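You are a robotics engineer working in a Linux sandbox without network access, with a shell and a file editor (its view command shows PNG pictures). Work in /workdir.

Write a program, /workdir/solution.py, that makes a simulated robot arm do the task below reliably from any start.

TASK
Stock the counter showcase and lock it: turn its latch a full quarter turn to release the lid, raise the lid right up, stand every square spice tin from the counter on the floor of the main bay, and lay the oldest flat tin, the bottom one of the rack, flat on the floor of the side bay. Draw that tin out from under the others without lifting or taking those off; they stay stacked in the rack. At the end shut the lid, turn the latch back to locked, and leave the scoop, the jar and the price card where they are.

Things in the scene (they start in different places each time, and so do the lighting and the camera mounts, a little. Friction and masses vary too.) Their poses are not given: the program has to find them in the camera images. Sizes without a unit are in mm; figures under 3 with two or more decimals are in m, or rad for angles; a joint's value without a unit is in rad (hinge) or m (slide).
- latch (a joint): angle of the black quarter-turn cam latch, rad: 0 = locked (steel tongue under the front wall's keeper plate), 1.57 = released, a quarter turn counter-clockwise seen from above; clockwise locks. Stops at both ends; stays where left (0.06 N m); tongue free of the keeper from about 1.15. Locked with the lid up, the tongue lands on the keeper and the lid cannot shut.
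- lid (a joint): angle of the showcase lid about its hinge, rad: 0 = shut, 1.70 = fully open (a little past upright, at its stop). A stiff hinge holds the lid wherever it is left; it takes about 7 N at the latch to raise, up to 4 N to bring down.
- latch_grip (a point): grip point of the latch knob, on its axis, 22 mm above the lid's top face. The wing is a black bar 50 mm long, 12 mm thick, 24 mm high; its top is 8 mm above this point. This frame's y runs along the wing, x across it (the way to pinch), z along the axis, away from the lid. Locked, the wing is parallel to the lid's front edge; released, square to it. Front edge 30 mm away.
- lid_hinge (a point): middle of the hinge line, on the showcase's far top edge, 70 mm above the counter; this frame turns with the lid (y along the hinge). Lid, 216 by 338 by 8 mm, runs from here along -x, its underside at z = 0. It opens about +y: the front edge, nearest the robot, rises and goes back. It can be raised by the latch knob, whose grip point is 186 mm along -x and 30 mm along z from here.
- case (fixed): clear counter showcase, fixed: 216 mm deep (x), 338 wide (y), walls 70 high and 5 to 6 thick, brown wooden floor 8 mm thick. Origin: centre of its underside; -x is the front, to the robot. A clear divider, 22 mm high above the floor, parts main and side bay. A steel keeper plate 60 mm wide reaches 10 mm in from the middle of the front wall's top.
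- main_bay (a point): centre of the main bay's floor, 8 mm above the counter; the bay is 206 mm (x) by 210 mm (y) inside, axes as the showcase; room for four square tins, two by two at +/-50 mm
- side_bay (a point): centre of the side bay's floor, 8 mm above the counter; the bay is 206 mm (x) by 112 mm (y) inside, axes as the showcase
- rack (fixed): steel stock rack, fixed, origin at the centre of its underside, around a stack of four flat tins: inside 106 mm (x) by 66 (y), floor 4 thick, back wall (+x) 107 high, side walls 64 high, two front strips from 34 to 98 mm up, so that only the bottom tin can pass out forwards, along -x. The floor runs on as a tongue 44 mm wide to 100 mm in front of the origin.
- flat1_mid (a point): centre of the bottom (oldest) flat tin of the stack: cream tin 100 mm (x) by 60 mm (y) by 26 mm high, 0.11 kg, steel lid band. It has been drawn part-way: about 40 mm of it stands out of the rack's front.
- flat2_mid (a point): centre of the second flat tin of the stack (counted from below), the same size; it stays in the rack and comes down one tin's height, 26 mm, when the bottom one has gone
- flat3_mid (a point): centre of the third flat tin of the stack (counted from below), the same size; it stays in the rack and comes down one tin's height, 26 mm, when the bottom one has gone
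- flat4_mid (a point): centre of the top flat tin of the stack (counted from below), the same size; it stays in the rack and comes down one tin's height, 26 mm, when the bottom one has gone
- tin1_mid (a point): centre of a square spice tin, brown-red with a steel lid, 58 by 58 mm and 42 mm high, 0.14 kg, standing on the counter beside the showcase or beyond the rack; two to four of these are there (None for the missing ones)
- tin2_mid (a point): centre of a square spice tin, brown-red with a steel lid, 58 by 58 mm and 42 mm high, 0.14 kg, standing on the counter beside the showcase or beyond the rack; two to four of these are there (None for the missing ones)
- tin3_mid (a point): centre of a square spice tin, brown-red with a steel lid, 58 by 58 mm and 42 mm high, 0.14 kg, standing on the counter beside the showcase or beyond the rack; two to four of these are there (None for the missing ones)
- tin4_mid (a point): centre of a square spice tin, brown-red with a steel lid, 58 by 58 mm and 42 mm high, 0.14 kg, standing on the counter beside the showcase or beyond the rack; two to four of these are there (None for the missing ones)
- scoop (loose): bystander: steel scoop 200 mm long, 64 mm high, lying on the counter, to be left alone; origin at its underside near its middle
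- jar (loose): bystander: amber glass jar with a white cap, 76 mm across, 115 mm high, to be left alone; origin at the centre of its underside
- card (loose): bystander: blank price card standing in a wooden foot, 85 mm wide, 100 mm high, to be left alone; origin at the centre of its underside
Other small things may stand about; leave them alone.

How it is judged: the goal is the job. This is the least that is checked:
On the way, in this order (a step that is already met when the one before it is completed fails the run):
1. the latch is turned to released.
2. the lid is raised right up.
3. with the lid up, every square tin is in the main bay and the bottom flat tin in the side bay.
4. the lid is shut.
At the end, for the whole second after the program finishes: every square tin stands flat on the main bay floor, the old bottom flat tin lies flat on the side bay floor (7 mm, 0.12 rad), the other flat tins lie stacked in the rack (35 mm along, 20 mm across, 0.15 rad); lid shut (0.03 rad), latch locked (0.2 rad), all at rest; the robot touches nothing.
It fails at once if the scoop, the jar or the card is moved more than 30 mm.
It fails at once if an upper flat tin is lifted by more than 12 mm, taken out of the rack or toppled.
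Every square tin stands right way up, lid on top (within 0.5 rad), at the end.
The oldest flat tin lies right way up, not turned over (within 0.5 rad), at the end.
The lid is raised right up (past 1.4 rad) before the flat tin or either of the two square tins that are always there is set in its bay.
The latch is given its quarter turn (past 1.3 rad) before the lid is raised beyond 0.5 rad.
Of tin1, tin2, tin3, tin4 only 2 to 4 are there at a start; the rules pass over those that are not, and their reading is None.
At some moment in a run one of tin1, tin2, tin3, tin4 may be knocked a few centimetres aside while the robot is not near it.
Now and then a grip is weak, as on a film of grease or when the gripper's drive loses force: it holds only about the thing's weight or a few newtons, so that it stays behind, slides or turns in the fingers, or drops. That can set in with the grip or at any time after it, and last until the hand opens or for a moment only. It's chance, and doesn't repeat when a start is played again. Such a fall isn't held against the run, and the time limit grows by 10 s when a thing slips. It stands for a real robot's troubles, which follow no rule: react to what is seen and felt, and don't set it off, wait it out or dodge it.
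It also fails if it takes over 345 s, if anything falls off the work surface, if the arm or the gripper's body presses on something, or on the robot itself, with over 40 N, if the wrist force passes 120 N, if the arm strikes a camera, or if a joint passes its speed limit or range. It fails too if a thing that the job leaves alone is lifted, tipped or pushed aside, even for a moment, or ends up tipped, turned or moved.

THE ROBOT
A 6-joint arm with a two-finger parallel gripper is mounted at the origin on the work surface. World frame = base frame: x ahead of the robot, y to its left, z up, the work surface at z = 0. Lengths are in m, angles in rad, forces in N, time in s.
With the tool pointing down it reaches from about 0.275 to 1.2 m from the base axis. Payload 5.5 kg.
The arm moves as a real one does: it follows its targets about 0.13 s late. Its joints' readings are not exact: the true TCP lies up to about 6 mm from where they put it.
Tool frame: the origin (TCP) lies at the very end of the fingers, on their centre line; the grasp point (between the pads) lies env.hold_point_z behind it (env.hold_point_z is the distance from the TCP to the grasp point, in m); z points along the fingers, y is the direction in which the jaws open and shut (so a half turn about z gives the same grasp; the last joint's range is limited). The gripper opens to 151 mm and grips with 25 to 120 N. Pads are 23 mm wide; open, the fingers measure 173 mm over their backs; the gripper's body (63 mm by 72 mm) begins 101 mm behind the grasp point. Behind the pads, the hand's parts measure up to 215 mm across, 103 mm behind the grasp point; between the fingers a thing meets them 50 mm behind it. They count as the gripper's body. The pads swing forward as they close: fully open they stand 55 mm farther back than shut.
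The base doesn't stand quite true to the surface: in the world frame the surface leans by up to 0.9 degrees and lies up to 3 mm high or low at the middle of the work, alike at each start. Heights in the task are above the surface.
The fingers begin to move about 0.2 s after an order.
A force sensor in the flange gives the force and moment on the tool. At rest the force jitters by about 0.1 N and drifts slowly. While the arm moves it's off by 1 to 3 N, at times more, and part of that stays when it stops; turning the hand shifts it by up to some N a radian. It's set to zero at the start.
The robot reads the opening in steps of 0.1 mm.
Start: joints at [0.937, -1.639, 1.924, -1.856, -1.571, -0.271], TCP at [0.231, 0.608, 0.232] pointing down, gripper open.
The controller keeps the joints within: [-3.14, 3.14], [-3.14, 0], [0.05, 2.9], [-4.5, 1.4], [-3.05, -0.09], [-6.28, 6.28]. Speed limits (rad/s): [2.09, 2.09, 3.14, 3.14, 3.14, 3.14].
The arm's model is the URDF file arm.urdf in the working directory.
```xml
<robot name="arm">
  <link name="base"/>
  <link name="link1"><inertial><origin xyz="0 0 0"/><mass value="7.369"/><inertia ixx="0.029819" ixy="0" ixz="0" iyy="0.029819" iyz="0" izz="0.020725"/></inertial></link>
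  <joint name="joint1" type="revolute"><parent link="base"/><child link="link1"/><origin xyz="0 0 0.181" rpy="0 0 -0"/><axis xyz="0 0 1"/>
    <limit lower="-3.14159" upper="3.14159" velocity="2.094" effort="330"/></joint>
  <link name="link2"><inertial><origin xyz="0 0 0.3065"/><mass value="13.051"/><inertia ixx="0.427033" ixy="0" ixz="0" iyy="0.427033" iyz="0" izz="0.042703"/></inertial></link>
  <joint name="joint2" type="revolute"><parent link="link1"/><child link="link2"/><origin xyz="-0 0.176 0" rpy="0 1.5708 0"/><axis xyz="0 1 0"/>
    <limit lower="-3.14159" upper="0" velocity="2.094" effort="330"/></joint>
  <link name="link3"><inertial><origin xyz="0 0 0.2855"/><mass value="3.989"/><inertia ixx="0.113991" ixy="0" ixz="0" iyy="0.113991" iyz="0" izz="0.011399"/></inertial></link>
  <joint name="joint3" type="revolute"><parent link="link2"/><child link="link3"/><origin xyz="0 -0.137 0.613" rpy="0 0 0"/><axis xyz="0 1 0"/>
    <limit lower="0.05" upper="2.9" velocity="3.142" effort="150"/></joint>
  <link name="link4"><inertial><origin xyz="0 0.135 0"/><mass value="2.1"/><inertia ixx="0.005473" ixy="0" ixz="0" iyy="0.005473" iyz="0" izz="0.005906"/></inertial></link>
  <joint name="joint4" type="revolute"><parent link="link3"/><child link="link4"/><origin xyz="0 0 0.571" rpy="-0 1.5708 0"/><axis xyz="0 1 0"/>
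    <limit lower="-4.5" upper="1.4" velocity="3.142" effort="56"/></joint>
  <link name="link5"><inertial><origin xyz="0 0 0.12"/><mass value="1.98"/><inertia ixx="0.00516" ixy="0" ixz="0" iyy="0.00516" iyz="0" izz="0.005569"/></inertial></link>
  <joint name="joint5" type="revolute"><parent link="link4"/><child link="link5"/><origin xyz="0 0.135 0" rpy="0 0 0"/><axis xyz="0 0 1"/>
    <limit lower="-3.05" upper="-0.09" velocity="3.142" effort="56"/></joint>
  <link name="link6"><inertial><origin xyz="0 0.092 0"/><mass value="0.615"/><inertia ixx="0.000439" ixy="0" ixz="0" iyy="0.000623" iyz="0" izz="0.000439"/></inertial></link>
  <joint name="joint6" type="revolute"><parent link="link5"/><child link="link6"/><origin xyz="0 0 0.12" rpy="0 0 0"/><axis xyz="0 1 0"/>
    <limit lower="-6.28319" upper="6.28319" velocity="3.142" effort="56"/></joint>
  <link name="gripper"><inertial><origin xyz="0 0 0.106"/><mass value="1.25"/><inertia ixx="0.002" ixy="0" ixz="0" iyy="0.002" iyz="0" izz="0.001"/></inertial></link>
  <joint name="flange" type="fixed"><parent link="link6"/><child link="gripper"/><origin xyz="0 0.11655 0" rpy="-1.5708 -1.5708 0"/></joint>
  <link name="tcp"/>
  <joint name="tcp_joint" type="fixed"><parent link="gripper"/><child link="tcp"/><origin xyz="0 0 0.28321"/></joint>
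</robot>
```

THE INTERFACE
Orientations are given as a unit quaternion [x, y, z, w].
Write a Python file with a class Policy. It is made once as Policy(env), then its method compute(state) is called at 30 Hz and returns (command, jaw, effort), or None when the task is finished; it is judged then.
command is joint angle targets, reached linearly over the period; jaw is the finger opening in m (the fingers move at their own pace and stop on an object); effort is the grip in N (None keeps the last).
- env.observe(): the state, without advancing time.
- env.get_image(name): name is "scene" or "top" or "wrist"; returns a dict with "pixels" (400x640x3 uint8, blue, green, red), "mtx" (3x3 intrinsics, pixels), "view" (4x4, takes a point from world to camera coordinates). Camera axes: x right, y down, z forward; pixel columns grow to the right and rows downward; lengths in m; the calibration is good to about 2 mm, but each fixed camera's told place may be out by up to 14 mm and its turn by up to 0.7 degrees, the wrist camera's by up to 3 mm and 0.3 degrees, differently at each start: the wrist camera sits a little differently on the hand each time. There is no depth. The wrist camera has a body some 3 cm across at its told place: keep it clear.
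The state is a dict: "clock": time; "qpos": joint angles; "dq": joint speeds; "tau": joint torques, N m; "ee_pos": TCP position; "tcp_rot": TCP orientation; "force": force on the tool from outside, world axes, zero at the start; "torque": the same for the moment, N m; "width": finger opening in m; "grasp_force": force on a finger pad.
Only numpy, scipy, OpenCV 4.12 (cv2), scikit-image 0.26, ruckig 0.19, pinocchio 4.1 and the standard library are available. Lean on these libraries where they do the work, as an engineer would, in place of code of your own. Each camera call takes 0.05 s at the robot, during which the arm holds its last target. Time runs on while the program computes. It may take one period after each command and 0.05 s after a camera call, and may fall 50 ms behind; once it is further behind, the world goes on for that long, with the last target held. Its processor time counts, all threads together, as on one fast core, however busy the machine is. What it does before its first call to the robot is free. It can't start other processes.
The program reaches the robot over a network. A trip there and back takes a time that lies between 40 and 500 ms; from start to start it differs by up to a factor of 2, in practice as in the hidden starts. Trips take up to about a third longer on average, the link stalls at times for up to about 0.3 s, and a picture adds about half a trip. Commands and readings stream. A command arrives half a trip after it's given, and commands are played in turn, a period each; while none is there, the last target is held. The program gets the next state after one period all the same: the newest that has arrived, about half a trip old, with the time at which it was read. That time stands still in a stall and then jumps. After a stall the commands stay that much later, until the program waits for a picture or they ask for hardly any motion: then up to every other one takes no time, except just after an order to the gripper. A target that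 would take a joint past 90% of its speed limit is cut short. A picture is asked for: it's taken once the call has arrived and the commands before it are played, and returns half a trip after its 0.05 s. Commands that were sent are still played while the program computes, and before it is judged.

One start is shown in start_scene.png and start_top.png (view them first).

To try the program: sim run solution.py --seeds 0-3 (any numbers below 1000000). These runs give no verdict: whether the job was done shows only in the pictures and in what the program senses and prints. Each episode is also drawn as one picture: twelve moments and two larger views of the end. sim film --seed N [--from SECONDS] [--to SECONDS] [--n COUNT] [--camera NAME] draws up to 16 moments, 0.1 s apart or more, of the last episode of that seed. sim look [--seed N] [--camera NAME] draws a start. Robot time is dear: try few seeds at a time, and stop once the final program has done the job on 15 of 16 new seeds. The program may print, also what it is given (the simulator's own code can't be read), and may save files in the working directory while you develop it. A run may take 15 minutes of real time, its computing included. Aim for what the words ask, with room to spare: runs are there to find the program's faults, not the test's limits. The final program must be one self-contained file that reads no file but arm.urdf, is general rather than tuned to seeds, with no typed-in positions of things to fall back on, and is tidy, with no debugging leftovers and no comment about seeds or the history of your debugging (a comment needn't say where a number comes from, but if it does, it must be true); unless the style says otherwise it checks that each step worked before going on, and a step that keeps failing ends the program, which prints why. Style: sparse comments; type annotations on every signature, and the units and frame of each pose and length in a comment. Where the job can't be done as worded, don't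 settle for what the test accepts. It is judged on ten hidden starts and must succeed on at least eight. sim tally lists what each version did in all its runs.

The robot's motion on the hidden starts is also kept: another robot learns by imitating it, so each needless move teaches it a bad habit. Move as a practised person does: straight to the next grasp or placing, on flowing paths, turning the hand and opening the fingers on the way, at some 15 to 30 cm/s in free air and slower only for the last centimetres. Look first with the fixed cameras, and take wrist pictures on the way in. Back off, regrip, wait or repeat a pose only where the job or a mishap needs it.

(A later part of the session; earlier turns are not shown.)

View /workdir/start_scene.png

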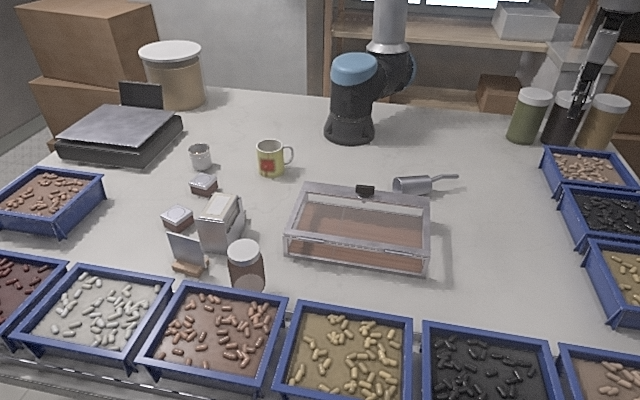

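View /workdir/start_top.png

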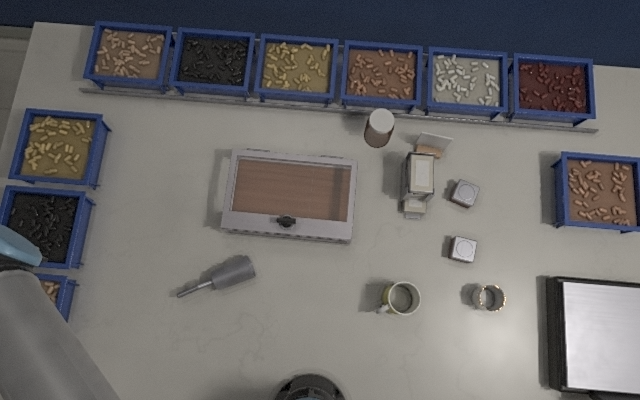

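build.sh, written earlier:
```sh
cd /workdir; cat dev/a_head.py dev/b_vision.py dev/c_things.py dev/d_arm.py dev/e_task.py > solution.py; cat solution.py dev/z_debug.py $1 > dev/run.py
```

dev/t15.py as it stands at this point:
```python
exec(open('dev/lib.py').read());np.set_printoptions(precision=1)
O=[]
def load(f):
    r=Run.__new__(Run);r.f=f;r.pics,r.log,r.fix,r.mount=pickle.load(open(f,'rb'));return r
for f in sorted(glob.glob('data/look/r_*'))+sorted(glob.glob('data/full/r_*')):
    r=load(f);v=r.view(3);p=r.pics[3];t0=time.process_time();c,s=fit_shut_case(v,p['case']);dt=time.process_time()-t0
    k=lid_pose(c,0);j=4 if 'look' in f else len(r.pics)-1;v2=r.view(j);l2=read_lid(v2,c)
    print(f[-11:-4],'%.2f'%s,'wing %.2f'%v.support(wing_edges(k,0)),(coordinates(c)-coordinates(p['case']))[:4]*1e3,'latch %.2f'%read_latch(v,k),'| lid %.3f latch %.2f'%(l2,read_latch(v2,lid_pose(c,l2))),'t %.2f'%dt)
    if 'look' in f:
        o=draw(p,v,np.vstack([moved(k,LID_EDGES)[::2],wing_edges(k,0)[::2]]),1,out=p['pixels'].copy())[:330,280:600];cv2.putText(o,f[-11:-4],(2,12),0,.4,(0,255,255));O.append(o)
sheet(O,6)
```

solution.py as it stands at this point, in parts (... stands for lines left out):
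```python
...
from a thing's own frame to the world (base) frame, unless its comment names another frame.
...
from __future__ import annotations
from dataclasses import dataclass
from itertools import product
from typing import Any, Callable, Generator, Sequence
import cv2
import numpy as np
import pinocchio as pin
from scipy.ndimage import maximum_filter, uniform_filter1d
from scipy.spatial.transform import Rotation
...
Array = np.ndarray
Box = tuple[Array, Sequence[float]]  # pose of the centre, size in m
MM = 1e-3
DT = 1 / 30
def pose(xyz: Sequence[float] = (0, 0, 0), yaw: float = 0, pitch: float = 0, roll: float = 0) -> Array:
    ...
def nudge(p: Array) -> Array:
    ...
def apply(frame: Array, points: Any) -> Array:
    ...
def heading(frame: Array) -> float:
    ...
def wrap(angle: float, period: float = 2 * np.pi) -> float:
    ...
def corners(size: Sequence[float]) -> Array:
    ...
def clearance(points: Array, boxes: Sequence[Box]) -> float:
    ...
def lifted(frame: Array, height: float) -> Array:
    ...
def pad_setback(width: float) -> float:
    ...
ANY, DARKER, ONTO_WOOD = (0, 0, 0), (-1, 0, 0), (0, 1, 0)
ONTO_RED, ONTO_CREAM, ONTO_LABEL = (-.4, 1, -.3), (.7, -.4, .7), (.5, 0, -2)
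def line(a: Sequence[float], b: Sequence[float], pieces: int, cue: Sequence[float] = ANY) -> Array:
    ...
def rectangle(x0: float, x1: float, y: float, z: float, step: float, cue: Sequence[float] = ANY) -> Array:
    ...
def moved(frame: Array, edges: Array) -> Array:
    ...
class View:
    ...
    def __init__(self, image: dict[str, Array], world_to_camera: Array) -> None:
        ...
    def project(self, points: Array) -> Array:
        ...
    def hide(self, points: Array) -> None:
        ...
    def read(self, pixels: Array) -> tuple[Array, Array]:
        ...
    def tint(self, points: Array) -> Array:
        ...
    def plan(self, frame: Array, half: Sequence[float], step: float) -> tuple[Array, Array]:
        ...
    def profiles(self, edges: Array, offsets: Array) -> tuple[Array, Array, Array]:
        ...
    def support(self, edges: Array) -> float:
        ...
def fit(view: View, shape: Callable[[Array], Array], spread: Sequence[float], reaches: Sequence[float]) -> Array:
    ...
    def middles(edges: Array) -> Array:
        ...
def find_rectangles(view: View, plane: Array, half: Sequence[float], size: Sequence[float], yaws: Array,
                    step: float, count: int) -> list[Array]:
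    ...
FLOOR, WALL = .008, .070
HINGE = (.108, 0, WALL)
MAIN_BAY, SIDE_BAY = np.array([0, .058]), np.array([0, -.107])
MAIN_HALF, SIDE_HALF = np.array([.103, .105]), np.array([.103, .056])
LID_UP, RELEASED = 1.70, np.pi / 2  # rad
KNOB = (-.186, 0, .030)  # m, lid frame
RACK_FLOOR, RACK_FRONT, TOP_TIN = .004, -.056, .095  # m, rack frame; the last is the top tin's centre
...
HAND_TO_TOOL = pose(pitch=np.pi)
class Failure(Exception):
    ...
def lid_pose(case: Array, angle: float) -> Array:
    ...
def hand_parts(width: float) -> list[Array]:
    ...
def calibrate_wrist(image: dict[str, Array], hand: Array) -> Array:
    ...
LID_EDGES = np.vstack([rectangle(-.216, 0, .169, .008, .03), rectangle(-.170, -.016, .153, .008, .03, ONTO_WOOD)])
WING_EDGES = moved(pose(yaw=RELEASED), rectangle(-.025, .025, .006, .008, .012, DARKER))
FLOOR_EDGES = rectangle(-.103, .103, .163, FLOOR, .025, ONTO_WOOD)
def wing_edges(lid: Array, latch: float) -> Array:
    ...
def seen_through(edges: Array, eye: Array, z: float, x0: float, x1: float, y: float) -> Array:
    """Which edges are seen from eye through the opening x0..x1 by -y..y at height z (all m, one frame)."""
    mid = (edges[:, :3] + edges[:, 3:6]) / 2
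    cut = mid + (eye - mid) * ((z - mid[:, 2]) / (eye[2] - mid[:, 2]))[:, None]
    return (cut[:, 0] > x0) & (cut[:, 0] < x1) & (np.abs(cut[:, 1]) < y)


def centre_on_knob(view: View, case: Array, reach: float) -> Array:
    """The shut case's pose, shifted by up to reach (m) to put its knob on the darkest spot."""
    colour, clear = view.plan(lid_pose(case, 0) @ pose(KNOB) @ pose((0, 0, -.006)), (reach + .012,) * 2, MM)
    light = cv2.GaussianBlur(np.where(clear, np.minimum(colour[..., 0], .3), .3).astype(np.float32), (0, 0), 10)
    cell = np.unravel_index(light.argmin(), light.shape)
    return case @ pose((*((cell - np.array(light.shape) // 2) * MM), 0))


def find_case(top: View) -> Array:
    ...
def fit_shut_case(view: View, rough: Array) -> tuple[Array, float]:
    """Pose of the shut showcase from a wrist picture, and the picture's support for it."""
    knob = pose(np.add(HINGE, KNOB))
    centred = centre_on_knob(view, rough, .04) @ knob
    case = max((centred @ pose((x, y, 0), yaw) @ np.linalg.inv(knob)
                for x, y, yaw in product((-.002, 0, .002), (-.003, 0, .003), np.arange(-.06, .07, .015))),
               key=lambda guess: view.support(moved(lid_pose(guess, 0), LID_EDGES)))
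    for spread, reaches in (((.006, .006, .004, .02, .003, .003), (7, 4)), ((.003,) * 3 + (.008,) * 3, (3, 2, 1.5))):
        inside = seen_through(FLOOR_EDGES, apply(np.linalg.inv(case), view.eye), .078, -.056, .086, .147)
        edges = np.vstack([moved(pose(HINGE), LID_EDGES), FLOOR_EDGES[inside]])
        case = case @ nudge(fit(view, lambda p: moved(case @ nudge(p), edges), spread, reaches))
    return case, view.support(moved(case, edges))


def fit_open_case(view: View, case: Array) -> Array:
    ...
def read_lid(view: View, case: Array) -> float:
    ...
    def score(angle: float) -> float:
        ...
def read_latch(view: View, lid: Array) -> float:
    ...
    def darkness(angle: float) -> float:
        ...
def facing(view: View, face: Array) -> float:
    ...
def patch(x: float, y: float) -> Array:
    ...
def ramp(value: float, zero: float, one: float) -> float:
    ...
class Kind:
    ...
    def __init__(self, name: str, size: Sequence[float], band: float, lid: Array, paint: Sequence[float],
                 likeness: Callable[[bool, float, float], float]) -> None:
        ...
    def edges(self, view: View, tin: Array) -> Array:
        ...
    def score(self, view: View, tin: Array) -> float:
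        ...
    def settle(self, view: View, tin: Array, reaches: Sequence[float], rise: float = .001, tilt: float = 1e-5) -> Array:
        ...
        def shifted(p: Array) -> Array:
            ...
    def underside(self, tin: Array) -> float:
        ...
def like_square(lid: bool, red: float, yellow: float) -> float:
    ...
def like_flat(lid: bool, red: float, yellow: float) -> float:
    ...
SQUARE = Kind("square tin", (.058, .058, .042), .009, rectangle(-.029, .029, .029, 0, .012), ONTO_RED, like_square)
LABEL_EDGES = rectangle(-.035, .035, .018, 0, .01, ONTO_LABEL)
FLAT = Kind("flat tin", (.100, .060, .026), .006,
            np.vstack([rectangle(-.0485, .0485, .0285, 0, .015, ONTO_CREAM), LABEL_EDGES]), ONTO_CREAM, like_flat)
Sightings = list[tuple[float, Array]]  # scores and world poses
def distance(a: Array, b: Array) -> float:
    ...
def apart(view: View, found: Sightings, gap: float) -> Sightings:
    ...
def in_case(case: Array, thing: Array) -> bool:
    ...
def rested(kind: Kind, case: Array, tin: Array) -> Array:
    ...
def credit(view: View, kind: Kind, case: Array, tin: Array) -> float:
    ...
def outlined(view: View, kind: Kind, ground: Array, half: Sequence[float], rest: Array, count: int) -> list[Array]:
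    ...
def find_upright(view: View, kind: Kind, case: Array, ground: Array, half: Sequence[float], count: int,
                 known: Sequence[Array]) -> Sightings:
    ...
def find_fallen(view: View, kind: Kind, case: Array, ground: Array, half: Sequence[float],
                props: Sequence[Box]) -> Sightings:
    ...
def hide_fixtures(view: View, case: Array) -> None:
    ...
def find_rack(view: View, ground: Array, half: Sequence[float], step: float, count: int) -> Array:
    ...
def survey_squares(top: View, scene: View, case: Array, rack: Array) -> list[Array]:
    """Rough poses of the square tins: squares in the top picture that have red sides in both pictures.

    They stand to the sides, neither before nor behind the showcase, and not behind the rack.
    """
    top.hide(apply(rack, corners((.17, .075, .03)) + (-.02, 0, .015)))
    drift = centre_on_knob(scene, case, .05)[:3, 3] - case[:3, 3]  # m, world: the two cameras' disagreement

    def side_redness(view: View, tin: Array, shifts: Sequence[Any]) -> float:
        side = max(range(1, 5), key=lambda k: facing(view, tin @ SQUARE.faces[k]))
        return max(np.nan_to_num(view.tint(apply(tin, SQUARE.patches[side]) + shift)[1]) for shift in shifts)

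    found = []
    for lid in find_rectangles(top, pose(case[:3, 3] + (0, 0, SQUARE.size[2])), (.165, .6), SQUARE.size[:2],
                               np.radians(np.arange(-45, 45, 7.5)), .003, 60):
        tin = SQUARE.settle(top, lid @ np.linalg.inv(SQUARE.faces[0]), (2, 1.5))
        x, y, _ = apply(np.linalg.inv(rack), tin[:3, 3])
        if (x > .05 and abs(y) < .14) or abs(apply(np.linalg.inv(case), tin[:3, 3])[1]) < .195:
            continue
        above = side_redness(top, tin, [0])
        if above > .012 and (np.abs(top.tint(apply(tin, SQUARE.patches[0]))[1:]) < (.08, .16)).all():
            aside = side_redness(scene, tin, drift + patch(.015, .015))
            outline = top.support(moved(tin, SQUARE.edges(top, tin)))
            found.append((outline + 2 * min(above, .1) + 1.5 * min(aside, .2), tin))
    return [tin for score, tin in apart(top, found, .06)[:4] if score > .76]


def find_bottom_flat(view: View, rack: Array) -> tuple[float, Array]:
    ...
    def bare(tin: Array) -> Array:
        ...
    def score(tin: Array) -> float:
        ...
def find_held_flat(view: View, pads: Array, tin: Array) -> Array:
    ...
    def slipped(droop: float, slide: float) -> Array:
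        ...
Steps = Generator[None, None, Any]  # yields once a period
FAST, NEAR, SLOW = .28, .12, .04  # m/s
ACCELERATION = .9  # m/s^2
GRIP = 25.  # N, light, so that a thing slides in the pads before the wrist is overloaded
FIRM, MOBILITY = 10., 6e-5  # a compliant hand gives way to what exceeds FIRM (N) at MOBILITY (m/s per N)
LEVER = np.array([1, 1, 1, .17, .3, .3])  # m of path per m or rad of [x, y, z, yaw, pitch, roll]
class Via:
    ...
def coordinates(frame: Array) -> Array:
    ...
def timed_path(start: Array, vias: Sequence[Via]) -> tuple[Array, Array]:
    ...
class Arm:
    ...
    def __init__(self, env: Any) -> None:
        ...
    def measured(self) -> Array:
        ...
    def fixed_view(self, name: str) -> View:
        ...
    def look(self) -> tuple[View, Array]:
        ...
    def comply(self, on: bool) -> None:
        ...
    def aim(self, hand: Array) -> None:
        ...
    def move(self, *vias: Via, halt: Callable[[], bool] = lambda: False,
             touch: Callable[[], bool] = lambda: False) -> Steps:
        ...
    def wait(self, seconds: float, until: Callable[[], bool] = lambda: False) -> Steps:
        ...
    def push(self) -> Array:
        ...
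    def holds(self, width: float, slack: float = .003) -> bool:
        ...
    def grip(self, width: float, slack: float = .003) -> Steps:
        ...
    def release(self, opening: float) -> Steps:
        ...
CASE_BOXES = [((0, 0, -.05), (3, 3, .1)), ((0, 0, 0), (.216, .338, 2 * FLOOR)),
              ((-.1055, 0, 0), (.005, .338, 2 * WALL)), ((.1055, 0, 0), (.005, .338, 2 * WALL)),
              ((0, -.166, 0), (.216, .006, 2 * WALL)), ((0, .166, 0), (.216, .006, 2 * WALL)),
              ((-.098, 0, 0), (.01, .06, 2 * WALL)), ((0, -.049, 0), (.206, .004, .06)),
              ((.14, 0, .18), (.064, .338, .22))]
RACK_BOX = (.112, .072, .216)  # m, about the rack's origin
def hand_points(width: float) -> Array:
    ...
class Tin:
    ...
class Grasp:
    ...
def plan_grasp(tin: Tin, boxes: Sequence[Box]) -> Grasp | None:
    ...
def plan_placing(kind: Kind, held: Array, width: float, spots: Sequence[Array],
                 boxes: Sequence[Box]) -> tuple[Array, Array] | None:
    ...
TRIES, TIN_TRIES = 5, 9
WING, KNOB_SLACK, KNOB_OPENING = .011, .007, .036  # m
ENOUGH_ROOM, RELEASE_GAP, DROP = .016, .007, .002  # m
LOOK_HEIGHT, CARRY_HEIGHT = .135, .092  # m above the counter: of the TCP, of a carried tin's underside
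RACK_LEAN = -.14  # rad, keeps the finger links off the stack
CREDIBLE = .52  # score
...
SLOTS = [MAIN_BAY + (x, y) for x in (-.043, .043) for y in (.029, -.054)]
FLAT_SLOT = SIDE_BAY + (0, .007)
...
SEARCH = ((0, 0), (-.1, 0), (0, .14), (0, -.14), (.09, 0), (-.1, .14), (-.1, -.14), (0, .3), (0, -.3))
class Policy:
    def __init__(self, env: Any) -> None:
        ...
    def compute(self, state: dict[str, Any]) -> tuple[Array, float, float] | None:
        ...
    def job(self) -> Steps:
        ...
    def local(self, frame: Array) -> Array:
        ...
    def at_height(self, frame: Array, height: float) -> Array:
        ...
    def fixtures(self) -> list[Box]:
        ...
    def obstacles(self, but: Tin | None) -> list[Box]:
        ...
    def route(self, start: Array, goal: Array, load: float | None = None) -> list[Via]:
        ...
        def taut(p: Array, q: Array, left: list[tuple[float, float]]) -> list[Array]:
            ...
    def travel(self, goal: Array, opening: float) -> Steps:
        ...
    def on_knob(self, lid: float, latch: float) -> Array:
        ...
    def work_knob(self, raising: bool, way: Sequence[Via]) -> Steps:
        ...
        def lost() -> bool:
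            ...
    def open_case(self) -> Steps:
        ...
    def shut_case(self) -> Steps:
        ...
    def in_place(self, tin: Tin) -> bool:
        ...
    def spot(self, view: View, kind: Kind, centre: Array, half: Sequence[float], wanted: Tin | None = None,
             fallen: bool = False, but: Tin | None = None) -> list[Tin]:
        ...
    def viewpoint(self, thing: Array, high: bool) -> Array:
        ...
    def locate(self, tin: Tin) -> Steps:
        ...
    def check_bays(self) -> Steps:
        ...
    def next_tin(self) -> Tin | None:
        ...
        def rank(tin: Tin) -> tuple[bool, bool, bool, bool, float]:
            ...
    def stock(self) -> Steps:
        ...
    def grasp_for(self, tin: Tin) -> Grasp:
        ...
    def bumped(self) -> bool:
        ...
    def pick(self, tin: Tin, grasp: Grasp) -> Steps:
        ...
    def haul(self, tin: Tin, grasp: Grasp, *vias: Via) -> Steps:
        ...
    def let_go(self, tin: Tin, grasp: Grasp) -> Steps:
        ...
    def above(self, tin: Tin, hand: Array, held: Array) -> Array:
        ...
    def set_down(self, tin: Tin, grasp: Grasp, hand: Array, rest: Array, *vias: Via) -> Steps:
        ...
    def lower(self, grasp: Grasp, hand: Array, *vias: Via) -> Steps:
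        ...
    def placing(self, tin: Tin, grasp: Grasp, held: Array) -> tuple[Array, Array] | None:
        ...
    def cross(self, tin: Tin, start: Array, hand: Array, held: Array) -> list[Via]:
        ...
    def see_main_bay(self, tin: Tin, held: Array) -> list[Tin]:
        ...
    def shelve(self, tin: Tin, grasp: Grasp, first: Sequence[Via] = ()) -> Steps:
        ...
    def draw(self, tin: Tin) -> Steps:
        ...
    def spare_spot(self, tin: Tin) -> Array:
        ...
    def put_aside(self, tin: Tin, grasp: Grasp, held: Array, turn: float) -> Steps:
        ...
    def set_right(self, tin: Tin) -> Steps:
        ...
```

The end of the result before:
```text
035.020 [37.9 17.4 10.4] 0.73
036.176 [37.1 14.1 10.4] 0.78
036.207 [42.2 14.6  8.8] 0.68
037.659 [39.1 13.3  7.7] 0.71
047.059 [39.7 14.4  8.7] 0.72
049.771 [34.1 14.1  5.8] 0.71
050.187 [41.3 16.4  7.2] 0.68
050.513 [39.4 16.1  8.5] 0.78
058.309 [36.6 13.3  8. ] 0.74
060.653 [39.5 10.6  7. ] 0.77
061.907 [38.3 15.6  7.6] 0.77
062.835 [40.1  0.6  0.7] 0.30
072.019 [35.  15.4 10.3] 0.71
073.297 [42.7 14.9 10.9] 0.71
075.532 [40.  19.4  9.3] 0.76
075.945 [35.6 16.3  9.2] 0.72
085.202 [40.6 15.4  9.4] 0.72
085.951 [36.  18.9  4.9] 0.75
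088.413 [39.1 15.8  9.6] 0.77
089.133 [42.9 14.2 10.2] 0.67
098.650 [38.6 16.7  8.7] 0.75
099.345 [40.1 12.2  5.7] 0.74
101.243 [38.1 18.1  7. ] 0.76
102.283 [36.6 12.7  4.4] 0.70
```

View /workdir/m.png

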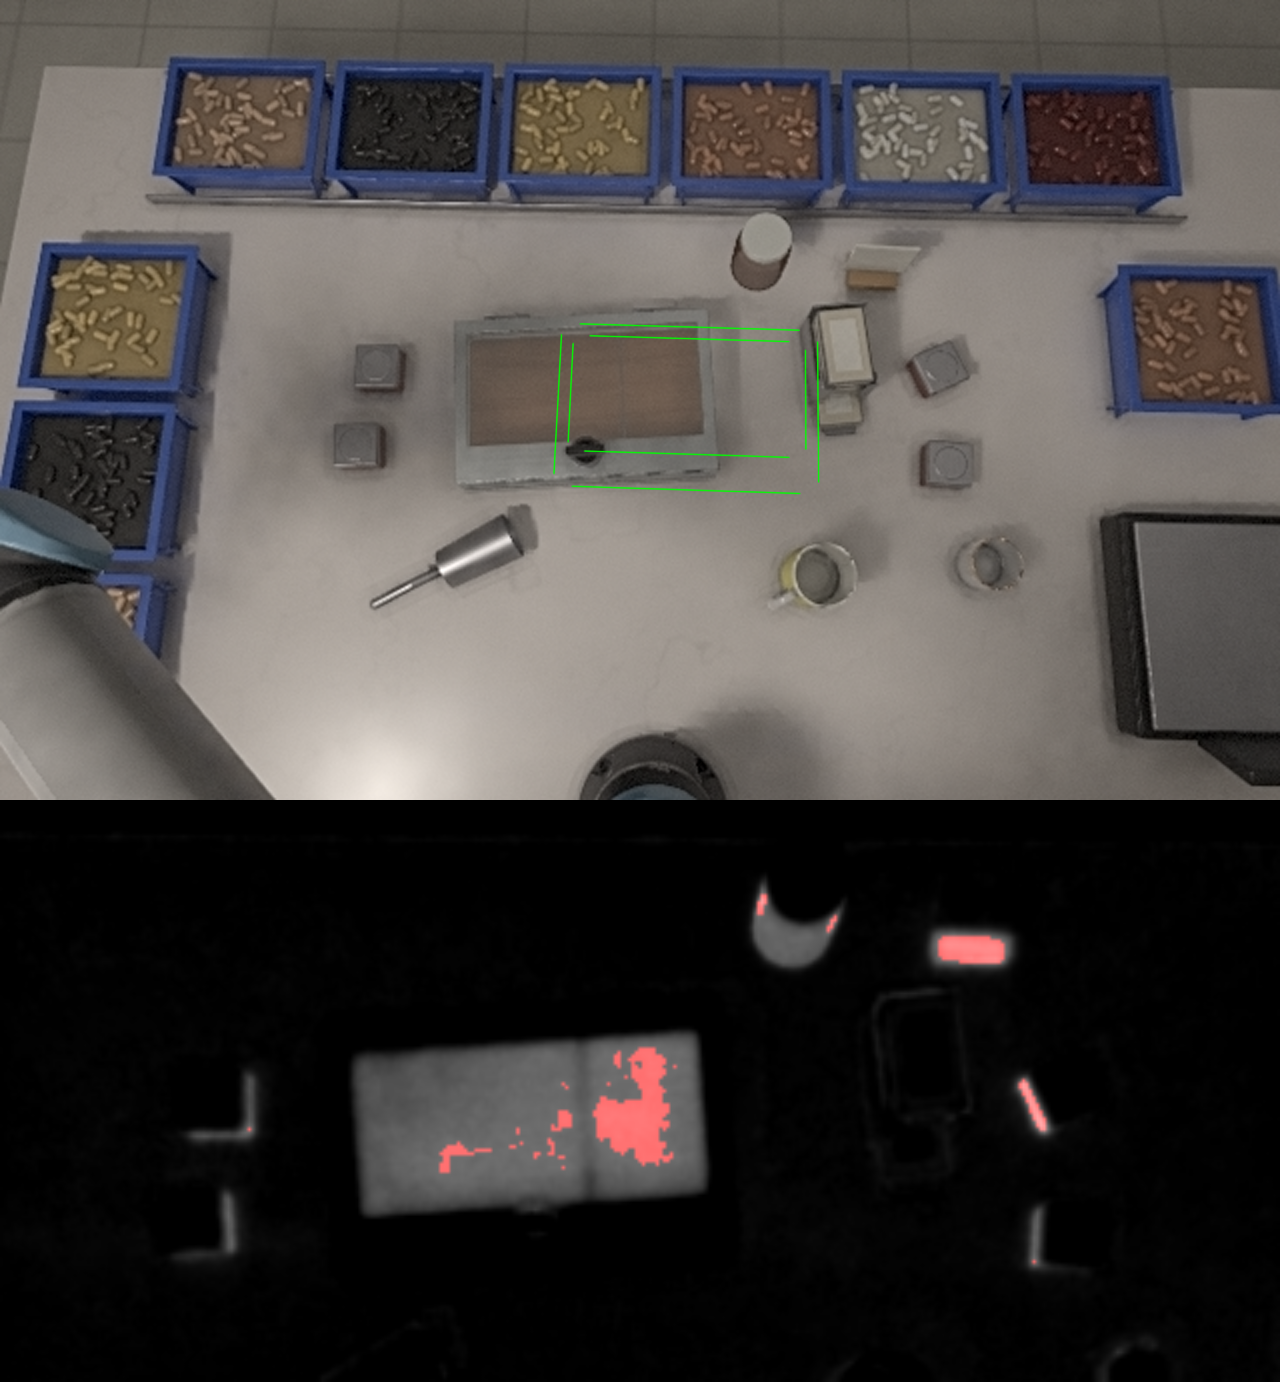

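```bash
cd /workdir; cp solution.py /tmp/sol_old.py; python3 - <<'E'
exec(open('dev/ed.py').read())
s=open('dev/c_things.py').read()
a=s.index('def centre_on_knob');b=s.index('    for spread, reaches in (((.006, .006')
new='''def shut_support(view: View, case: Array) -> float:
    """How well the picture bears out a shut and locked showcase at this pose, from 0 to 1."""
    lid = lid_pose(case, 0)
    return .8 * view.support(moved(lid, LID_EDGES)) + .2 * view.support(wing_edges(lid, 0))


def slide_case(view: View, case: Array, step: float, yaws: Sequence[float]) -> Array:
    """The shut case's pose, turned by one of the yaws (rad) and shifted in steps (m) to where it fits best."""
    shifts = np.arange(-.045, .046, step)  # m, case frame
    case = max((case @ pose((x, 0, 0), yaw) for x, yaw in product(shifts, yaws)),
               key=lambda guess: view.support(moved(lid_pose(guess, 0), LID_EDGES)))
    return max((case @ pose((0, y, 0)) for y in shifts), key=lambda guess: shut_support(view, guess))


def find_case(top: View) -> Array:
    """Rough pose of the shut showcase: the patch of wood in front of the robot that has the lid's outline."""
    plane, step, guesses = pose((.55, 0, .078)), .003, []  # m, world
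    colour, _ = top.plan(plane, (.25, .55), step)
    for redness in (.04, .07, .11):
        wood = cv2.morphologyEx((colour[..., 1] > redness).astype(np.uint8), cv2.MORPH_OPEN, np.ones((3, 3), np.uint8))
        patches, _ = cv2.findContours(wood, cv2.RETR_EXTERNAL, cv2.CHAIN_APPROX_SIMPLE)
        for outline in sorted(patches, key=cv2.contourArea)[-2:]:
            (col, row), _, angle = cv2.minAreaRect(outline)
            middle = apply(plane, (*(((row, col) - np.array(wood.shape) // 2) * step), -.078))
            rough = pose(middle, -wrap(np.radians(angle), np.pi / 2)) @ pose((-.012, 0, 0))
            p = fit(top, lambda p: moved(lid_pose(rough @ pose((p[0], p[1], 0), p[2]), 0), LID_EDGES),
                    (.01, .01, .03), (5, 3, 2))
            guesses.append(rough @ pose((p[0], p[1], 0), p[2]))
    case = max(guesses, key=lambda guess: shut_support(top, guess), default=None)
    if case is None or shut_support(top, case) < .4:
        raise Failure("the showcase is not to be seen")
    return case


def fit_shut_case(view: View, rough: Array) -> tuple[Array, float]:
    """Pose of the shut showcase from a wrist picture, and the picture's support for it."""
    case = slide_case(view, rough, .002, np.arange(-.045, .05, .015))
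'''
s=s[:a]+new+s[b:]
s=s.replace("    return case, view.support(moved(case, edges))","    return case, shut_support(view, case)")
s=s.replace("centre_on_knob(scene, case, .05)[:3, 3]","slide_case(scene, case, .003, [0])[:3, 3]")
open('dev/c_things.py','w').write(s)
E
sh dev/build.sh; python3 dev/t15.py
cat > dev/t17.py <<'E'
exec(open('dev/lib.py').read());np.set_printoptions(precision=0)
import importlib.util as iu
sp=iu.spec_from_file_location('old','/tmp/sol_old.py');old=iu.module_from_spec(sp);sys.modules['old']=old;sp.loader.exec_module(old)
S=[]
for f in sorted(glob.glob('data/p[23]_*')): ims=pickle.load(open(f,'rb'))[0];S.append((f,ims['top'],ims['scene']))
for f in sorted(glob.glob('data/look/r_*'))+sorted(glob.glob('data/full/r_*'))[-9:]: p=pickle.load(open(f,'rb'))[0];S.append((f,p[1],p[2]))
O=[]
for f,t,s in S:
    v,w=View(t,t['view']),View(s,s['view']);t0=time.process_time();c=find_case(v);dt=time.process_time()-t0;c0=old.find_case(v);sc=shut_support(v,c)
    d=slide_case(w,c,.003,[0]);d0=old.centre_on_knob(w,c,.05)
    hide_fixtures(v,c);rk=find_rack(v,pose(c[:3,3]+(.05,0,0)),(.13,.48),.003,20);T=survey_squares(v,w,c,rk)
    v=View(t,t['view']);hide_fixtures(v,c);T0=old.survey_squares(v,w,c,rk)
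    print(f[-11:-4],'%.2f'%sc,(coordinates(c)-coordinates(c0))[:4]*1e3,'drift',(d-c)[:2,3]*1e3,(d0-c)[:2,3]*1e3,len(T),len(T0),'%.2f'%dt)
    if 'look' in f:
        E=np.vstack([moved(lid_pose(c,0),LID_EDGES),moved(rk@pose((0,0,TOP_TIN)),FLAT.outlines[0])]+[moved(x,SQUARE.outlines[0]) for x in T])
        O.append(draw(t,v,E,1,out=t['pixels'].copy())[100:310,110:570])
sheet(O,4,'a.png')
E
python3 dev/t17.py
```

View /workdir/a.png

```text
035.020 0.69 wing 0.63 [ 5.8 18.1  3.5 -7.9] latch 0.03 | lid 0.000 latch 0.00 t 0.09
036.176 0.74 wing 0.67 [-5.2  2.9  2.7  4.1] latch 0.00 | lid 0.000 latch 0.00 t 0.09
036.207 0.64 wing 0.48 [14.7 -4.5  6.  10.8] latch 0.03 | lid 0.043 latch 0.00 t 0.10
037.659 0.71 wing 0.74 [7.4 2.4 3.  3.1] latch 0.03 | lid 0.000 latch 0.03 t 0.09
047.059 0.71 wing 0.58 [ 0.6 11.6  3.8 18.1] latch 0.00 | lid 0.000 latch 0.00 t 0.09
049.771 0.67 wing 0.66 [11.4 -1.4  3.3 12.1] latch 0.00 | lid 0.002 latch 0.00 t 0.10
050.187 0.59 wing 0.51 [ 8.5 19.8  3.9 -1.8] latch 0.00 | lid 0.000 latch 0.00 t 0.09
050.513 0.75 wing 0.64 [9.  7.4 4.  0.2] latch 0.00 | lid 0.005 latch 0.00 t 0.10
058.309 0.71 wing 0.57 [3.8 8.8 4.3 9.2] latch 0.00 | lid 0.007 latch 0.00 t 0.09
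060.653 0.72 wing 0.59 [ 3.1 18.3  3.4  1. ] latch 0.00 | lid 0.007 latch 0.00 t 0.09
061.907 0.65 wing 0.61 [  3.4 -16.8   2.3  10.6] latch 0.00 | lid 0.000 latch 0.00 t 0.09
062.835 0.46 wing 0.07 [42.4 45.9  1.8 94.6] latch 1.11 | lid 0.009 latch 0.46 t 0.09
072.019 0.63 wing 0.58 [12.8 -9.6  2.8 12.1] latch 0.00 | lid 0.000 latch 0.03 t 0.09
073.297 0.68 wing 0.71 [12.1 -4.9  1.8 -4.9] latch 0.00 | lid 0.004 latch 0.00 t 0.09
075.532 0.72 wing 0.65 [-1.6  7.7  3.   0.6] latch 0.03 | lid 0.000 latch 0.00 t 0.09
075.945 0.68 wing 0.59 [-11.7   1.6   2.1  10.2] latch 0.00 | lid 0.000 latch 0.00 t 0.09
085.202 0.63 wing 0.54 [-2.9  9.1  3.3 -0.2] latch 0.03 | lid 0.011 latch 0.00 t 0.10
085.951 0.72 wing 0.64 [ 6.5 14.   3.5 16.5] latch 0.03 | lid 0.003 latch 0.03 t 0.09
088.413 0.71 wing 0.53 [-1.8 -2.5  3.7 11.9] latch 0.00 | lid 0.000 latch 0.00 t 0.08
089.133 0.67 wing 0.69 [ 4.5 -8.   1.9 -2.9] latch 0.00 | lid 0.000 latch 0.00 t 0.08
098.650 0.69 wing 0.55 [ 1.8 12.9  3.5 13.3] latch 0.03 | lid 0.006 latch 0.07 t 0.09
099.345 0.72 wing 0.66 [-4.4  3.   2.8 -2.3] latch 0.07 | lid 0.005 latch 0.03 t 0.08
101.243 0.71 wing 0.65 [20.5 -1.1  3.  -0.7] latch 0.00 | lid 0.009 latch 0.03 t 0.09
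102.283 0.65 wing 0.69 [ 6.9 -6.8  5.7 -1.6] latch 0.00 | lid 0.004 latch 0.00 t 0.08
063.240 0.59 wing 0.27 [-6.2  2.7  1.6 13.6] latch 0.33 | lid 0.175 latch 0.00 t 0.09
150.198 0.68 wing 0.70 [-6.4  2.9  2.6 12.4] latch 0.00 | lid 0.002 latch 0.00 t 0.10
611.037 0.68 wing 0.52 [ 1.4 12.4  3.4  2.6] latch 0.10 | lid 0.000 latch 0.03 t 0.09
645.048 0.64 wing 0.53 [ 13.  -14.1   5.6   0.4] latch 0.00 | lid 0.026 latch 0.00 t 0.09
647.040 0.59 wing 0.63 [11.7  0.3  4.9 21.3] latch 0.00 | lid 0.000 latch 0.00 t 0.09
675.879 0.66 wing 0.48 [-8.9  0.5  2.1  6.3] latch 0.00 | lid 0.011 latch 0.00 t 0.08
936.692 0.59 wing 0.63 [11.9  0.2  4.4 21.5] latch 0.00 | lid 0.002 latch 0.00 t 0.08
001.796 0.66 wing 0.65 [ 4.8  5.9  2.5 11.4] latch 0.00 | lid 0.000 latch 0.00 t 0.08
215.509 0.63 wing 0.63 [ 6.1  6.1  5.  -0.4] latch 0.00 | lid 0.000 latch 0.00 t 0.09
230.434 0.69 wing 0.53 [17.1  3.9  3.7 -1.8] latch 0.00 | lid 0.000 latch 0.00 t 0.09
269.674 0.70 wing 0.64 [1.4 9.9 3.8 8.9] latch 0.00 | lid 0.000 latch 0.00 t 0.09
300.312 0.61 wing 0.53 [-11.5  -0.7   4.7  10.9] latch 0.03 | lid 0.000 latch 0.00 t 0.10
319.269 0.66 wing 0.58 [19.7  5.1  5.  13.4] latch 0.00 | lid 0.035 latch 0.00 t 0.10
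329.428 0.67 wing 0.69 [ 5.3  2.7  1.3 18. ] latch 0.03 | lid 0.000 latch 0.00 t 0.10
358.659 0.72 wing 0.71 [ 2.2 -4.   2.7  7.4] latch 0.07 | lid 0.004 latch 0.00 t 0.09
394.273 0.66 wing 0.54 [-8.8 -5.3  2.2  6.2] latch 0.03 | lid 0.000 latch 0.00 t 0.09
759.539 0.67 wing 0.69 [5.8 2.2 1.2 6.7] latch 0.03 | lid 0.000 latch 0.00 t 0.09
780.370 0.68 wing 0.50 [ 0.6 12.3  3.4 -2.3] latch 0.10 | lid 0.000 latch 0.00 t 0.09
987.413 0.60 wing 0.48 [ 6.2 13.6  2.8 -4.8] latch 0.00 | lid 0.000 latch 0.00 t 0.09
079.778 0.73 wing 0.65 [ 7.5  8.3  2.7 24.5] latch 0.10 | lid 0.002 latch 0.00 t 0.09
086.415 0.71 wing 0.49 [-8.9 -8.   2.6 13.9] latch 0.10 | lid 0.002 latch 0.03 t 0.09
278.093 0.71 wing 0.49 [-8.9 -8.   2.6 13.9] latch 0.10 | lid 0.000 latch 0.03 t 0.09
565.531 0.65 wing 0.66 [0.3 6.2 1.8 1. ] latch 0.03 | lid 0.000 latch 0.00 t 0.09
783.491 0.64 wing 0.55 [12.  11.5  2.   2.2] latch 0.03 | lid 0.005 latch 0.00 t 0.08
805.922 0.66 wing 0.67 [0.2 6.2 1.9 1.2] latch 0.03 | lid 0.000 latch 0.00 t 0.09
977.330 0.69 wing 0.62 [ 5.9 18.   3.4 -7.5] latch 0.03 | lid 0.000 latch 0.03 t 0.10
377.390 0.74 [-0. -0.  0.  1.] drift [-11.   7.] [-3.  7.] 4 4 0.02
377.421 0.64 [ 0. -0.  0.  0.] drift [-12.   1.] [-10.  18.] 3 3 0.02
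377.448 0.72 [ 0. -0.  0. -1.] drift [ 23. -19.] [ 37. -19.] 4 4 0.02
377.459 0.73 [-0.  0.  0. -0.] drift [ 3. 12.] [15.  9.] 2 2 0.02
382.661 0.71 [0. 0. 0. 0.] drift [-3. -6.] [ 4. -7.] 4 4 0.02
383.252 0.72 [12. -0.  0. -4.] drift [-11.  13.] [-4.  9.] 3 3 0.02
383.312 0.76 [-0. -0.  0.  0.] drift [18.  4.] [27.  7.] 4 4 0.02
383.380 0.67 [ 0. -0.  0. -0.] drift [6. 3.] [ 10. -17.] 2 2 0.02
389.107 0.68 [-0.  0.  0.  0.] drift [-21.   2.] [-12.  -2.] 3 3 0.02
389.361 0.64 [0. 0. 0. 4.] drift [ 4. 12.] [19. 13.] 2 2 0.02
389.461 0.69 [0. 0. 0. 0.] drift [  8. -10.] [15. -9.] 3 3 0.02
389.480 0.71 [-0. -0.  0. -0.] drift [12. -4.] [20. -0.] 4 4 0.02
526.429 0.77 [ 0. -0.  0. -0.] drift [-21.  -8.] [-17.  -9.] 2 2 0.02
526.462 0.59 [-0. -0.  0. -3.] drift [-4. 24.] [ 1. 26.] 2 2 0.02
526.475 0.74 [-0. -0.  0. -0.] drift [9. 3.] [17.  5.] 2 2 0.02
526.521 0.71 [ 0. -0.  0. -0.] drift [  2. -33.] [ 12. -30.] 3 3 0.02
533.585 0.73 [-0. -1.  0. -1.] drift [-9.  6.] [-6.  3.] 4 4 0.02
533.609 0.64 [-2. -2.  0. 25.] drift [21.  7.] [25.  8.] 4 4 0.02
533.624 0.71 [-0. -0.  0.  0.] drift [18. -4.] [24. -1.] 4 4 0.02
534.083 0.75 [ 0. -0.  0.  0.] drift [ 36. -15.] [-35. -22.] 3 3 0.02
540.319 0.73 [-0.  0.  0.  0.] drift [42.  6.] [62.  9.] 4 4 0.02
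540.711 0.73 [-0. -0.  0. -0.] drift [ 7. 36.] [19. 36.] 4 4 0.02
540.862 0.76 [ 0. -0.  0.  0.] drift [-24.  10.] [-18.  12.] 4 4 0.02
541.664 0.74 [-0.  0.  0. -2.] drift [-6. 18.] [ 4. 19.] 3 3 0.02
547.553 0.74 [ 0. -0.  0. -0.] drift [ 13. -22.] [ 24. -24.] 4 4 0.02
548.017 0.72 [-0. -0.  0. -0.] drift [-7. 27.] [-4. 25.] 2 2 0.02
548.020 0.65 [ 0.  0.  0. -1.] drift [-24.  -3.] [-19.  -3.] 4 4 0.02
549.327 0.75 [ 0. -0.  0.  0.] drift [ 10. -17.] [ 21. -19.] 3 3 0.03
555.035 0.66 [-0. -0.  0.  0.] drift [  1. -12.] [ 15. -14.] 2 2 0.02
555.187 0.71 [ 0. -0.  0. -0.] drift [ -9. -12.] [ -7. -10.] 2 2 0.02
555.323 0.72 [-0. -0.  0.  0.] drift [-4. -9.] [ 7. -9.] 3 3 0.02
556.740 0.69 [-0. -0.  0. -0.] drift [-23. -22.] [-20. -23.] 4 4 0.02
562.617 0.71 [ 0. -0.  0. -1.] drift [ 9. 24.] [18. 25.] 2 2 0.02
562.651 0.69 [-0. -0.  0.  0.] drift [-0.  9.] [14. 11.] 3 3 0.02
562.858 0.75 [ 0. -0.  0. -1.] drift [25. 10.] [36. 11.] 2 2 0.02
564.136 0.75 [ 0.  0.  0. -0.] drift [-19. -11.] [-10.  -7.] 3 3 0.02
569.597 0.74 [-0. -0.  0. -0.] drift [-31.  20.] [-20.  21.] 4 4 0.02
569.924 0.71 [-0. -1.  0.  1.] drift [ 3. -3.] [13. -2.] 4 4 0.02
570.520 0.74 [ 0.  0.  0. -0.] drift [-5. 18.] [ 2. 21.] 3 3 0.02
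571.575 0.72 [0. 0. 0. 0.] drift [-29. -11.] [-20. -11.] 4 4 0.02
576.125 0.75 [-0. -0.  0.  0.] drift [0. 9.] [ 8. 11.] 2 2 0.02
576.328 0.70 [ 0. -0.  0. -1.] drift [  4. -15.] [ 20. -11.] 3 3 0.03
035.020 0.72 [ 0. -0.  0.  0.] drift [ 9. 28.] [17. 35.] 2 2 0.02
036.176 0.76 [0. 0. 0. 0.] drift [-12.  12.] [-9. 13.] 3 3 0.02
036.207 0.68 [-0. -2.  0. -2.] drift [  5. -15.] [ 15. -20.] 4 4 0.02
037.659 0.71 [-0. -0.  0. -0.] drift [10. -8.] [17. -5.] 4 4 0.02
047.059 0.71 [ 0. -0.  0. -0.] drift [-3. -0.] [9. 2.] 2 2 0.02
049.771 0.67 [-0.  0.  0. -1.] drift [27.  3.] [40.  1.] 2 2 0.02
050.187 0.70 [-0.  0.  0. -1.] drift [-4. 18.] [-8. 36.] 4 4 0.02
050.513 0.76 [ 0. -0.  0.  0.] drift [ 6. 12.] [14. 12.] 4 4 0.02
058.309 0.74 [11. -0.  0.  4.] drift [-24.  -0.] [-15.  -0.] 2 2 0.02
060.653 0.76 [ 0.  0.  0. -0.] drift [-12.  34.] [-6. 36.] 4 4 0.02
061.907 0.78 [-0.  0.  0. -0.] drift [-15. -21.] [-12. -24.] 2 2 0.03
062.835 0.64 [ 14. 136.   0.  81.] drift [24.  5.] [35.  2.] 4 4 0.03
072.019 0.71 [0. 0. 0. 1.] drift [-17. -19.] [ -5. -18.] 2 2 0.02
073.297 0.67 [ 0. -0.  0.  0.] drift [ -4. -12.] [-66. -57.] 4 4 0.02
075.532 0.74 [ 0.  0.  0. -0.] drift [-9. -6.] [-2. -6.] 4 4 0.02
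075.945 0.72 [-0. -0.  0.  0.] drift [-13.  -5.] [-2. -3.] 2 2 0.02
085.202 0.72 [ 0.  0.  0. -0.] drift [0. 0.] [12. -1.] 3 3 0.02
085.951 0.73 [ 0. -0.  0. -0.] drift [12. -3.] [16. -3.] 3 3 0.02
088.413 0.74 [ 0.  0.  0. -0.] drift [-0. -9.] [18. -8.] 4 4 0.02
089.133 0.63 [ 0. -0.  0. -0.] drift [ -0. -15.] [  1. -14.] 2 2 0.02
098.650 0.74 [ 0. -0.  0. -0.] drift [18.  3.] [35.  1.] 4 4 0.02
099.345 0.73 [ 0. -0.  0.  0.] drift [-2.  9.] [ 3. 14.] 4 4 0.02
101.243 0.74 [ 0. -0.  0. -0.] drift [-4.  9.] [5. 8.] 3 3 0.02
102.283 0.70 [ 0. -0.  0. -2.] drift [12. -4.] [ 17. -20.] 3 3 0.02
780.370 0.73 [-0. -0.  0. -0.] drift [ 3. 12.] [16.  9.] 2 2 0.02
987.413 0.69 [-0. -0.  0. -0.] drift [3. 9.] [12. 11.] 3 3 0.02
079.778 0.76 [1. 0. 0. 9.] drift [-6. 15.] [-1. 13.] 3 3 0.02
086.415 0.74 [ 0. -0.  0.  0.] drift [-25. -10.] [-15. -16.] 2 2 0.02
278.093 0.74 [ 0. -0.  0.  0.] drift [-25. -10.] [-15. -16.] 2 2 0.02
565.531 0.72 [ 0. -0.  0.  0.] drift [ 3. -3.] [15. -3.] 4 4 0.02
783.491 0.67 [-0. -1.  0. -1.] drift [4. 9.] [8. 7.] 2 2 0.02
805.922 0.72 [ 0. -0.  0.  0.] drift [ 3. -3.] [15. -3.] 4 4 0.02
977.330 0.72 [ 0. -0.  0.  0.] drift [ 9. 28.] [17. 35.] 2 2 0.02
```

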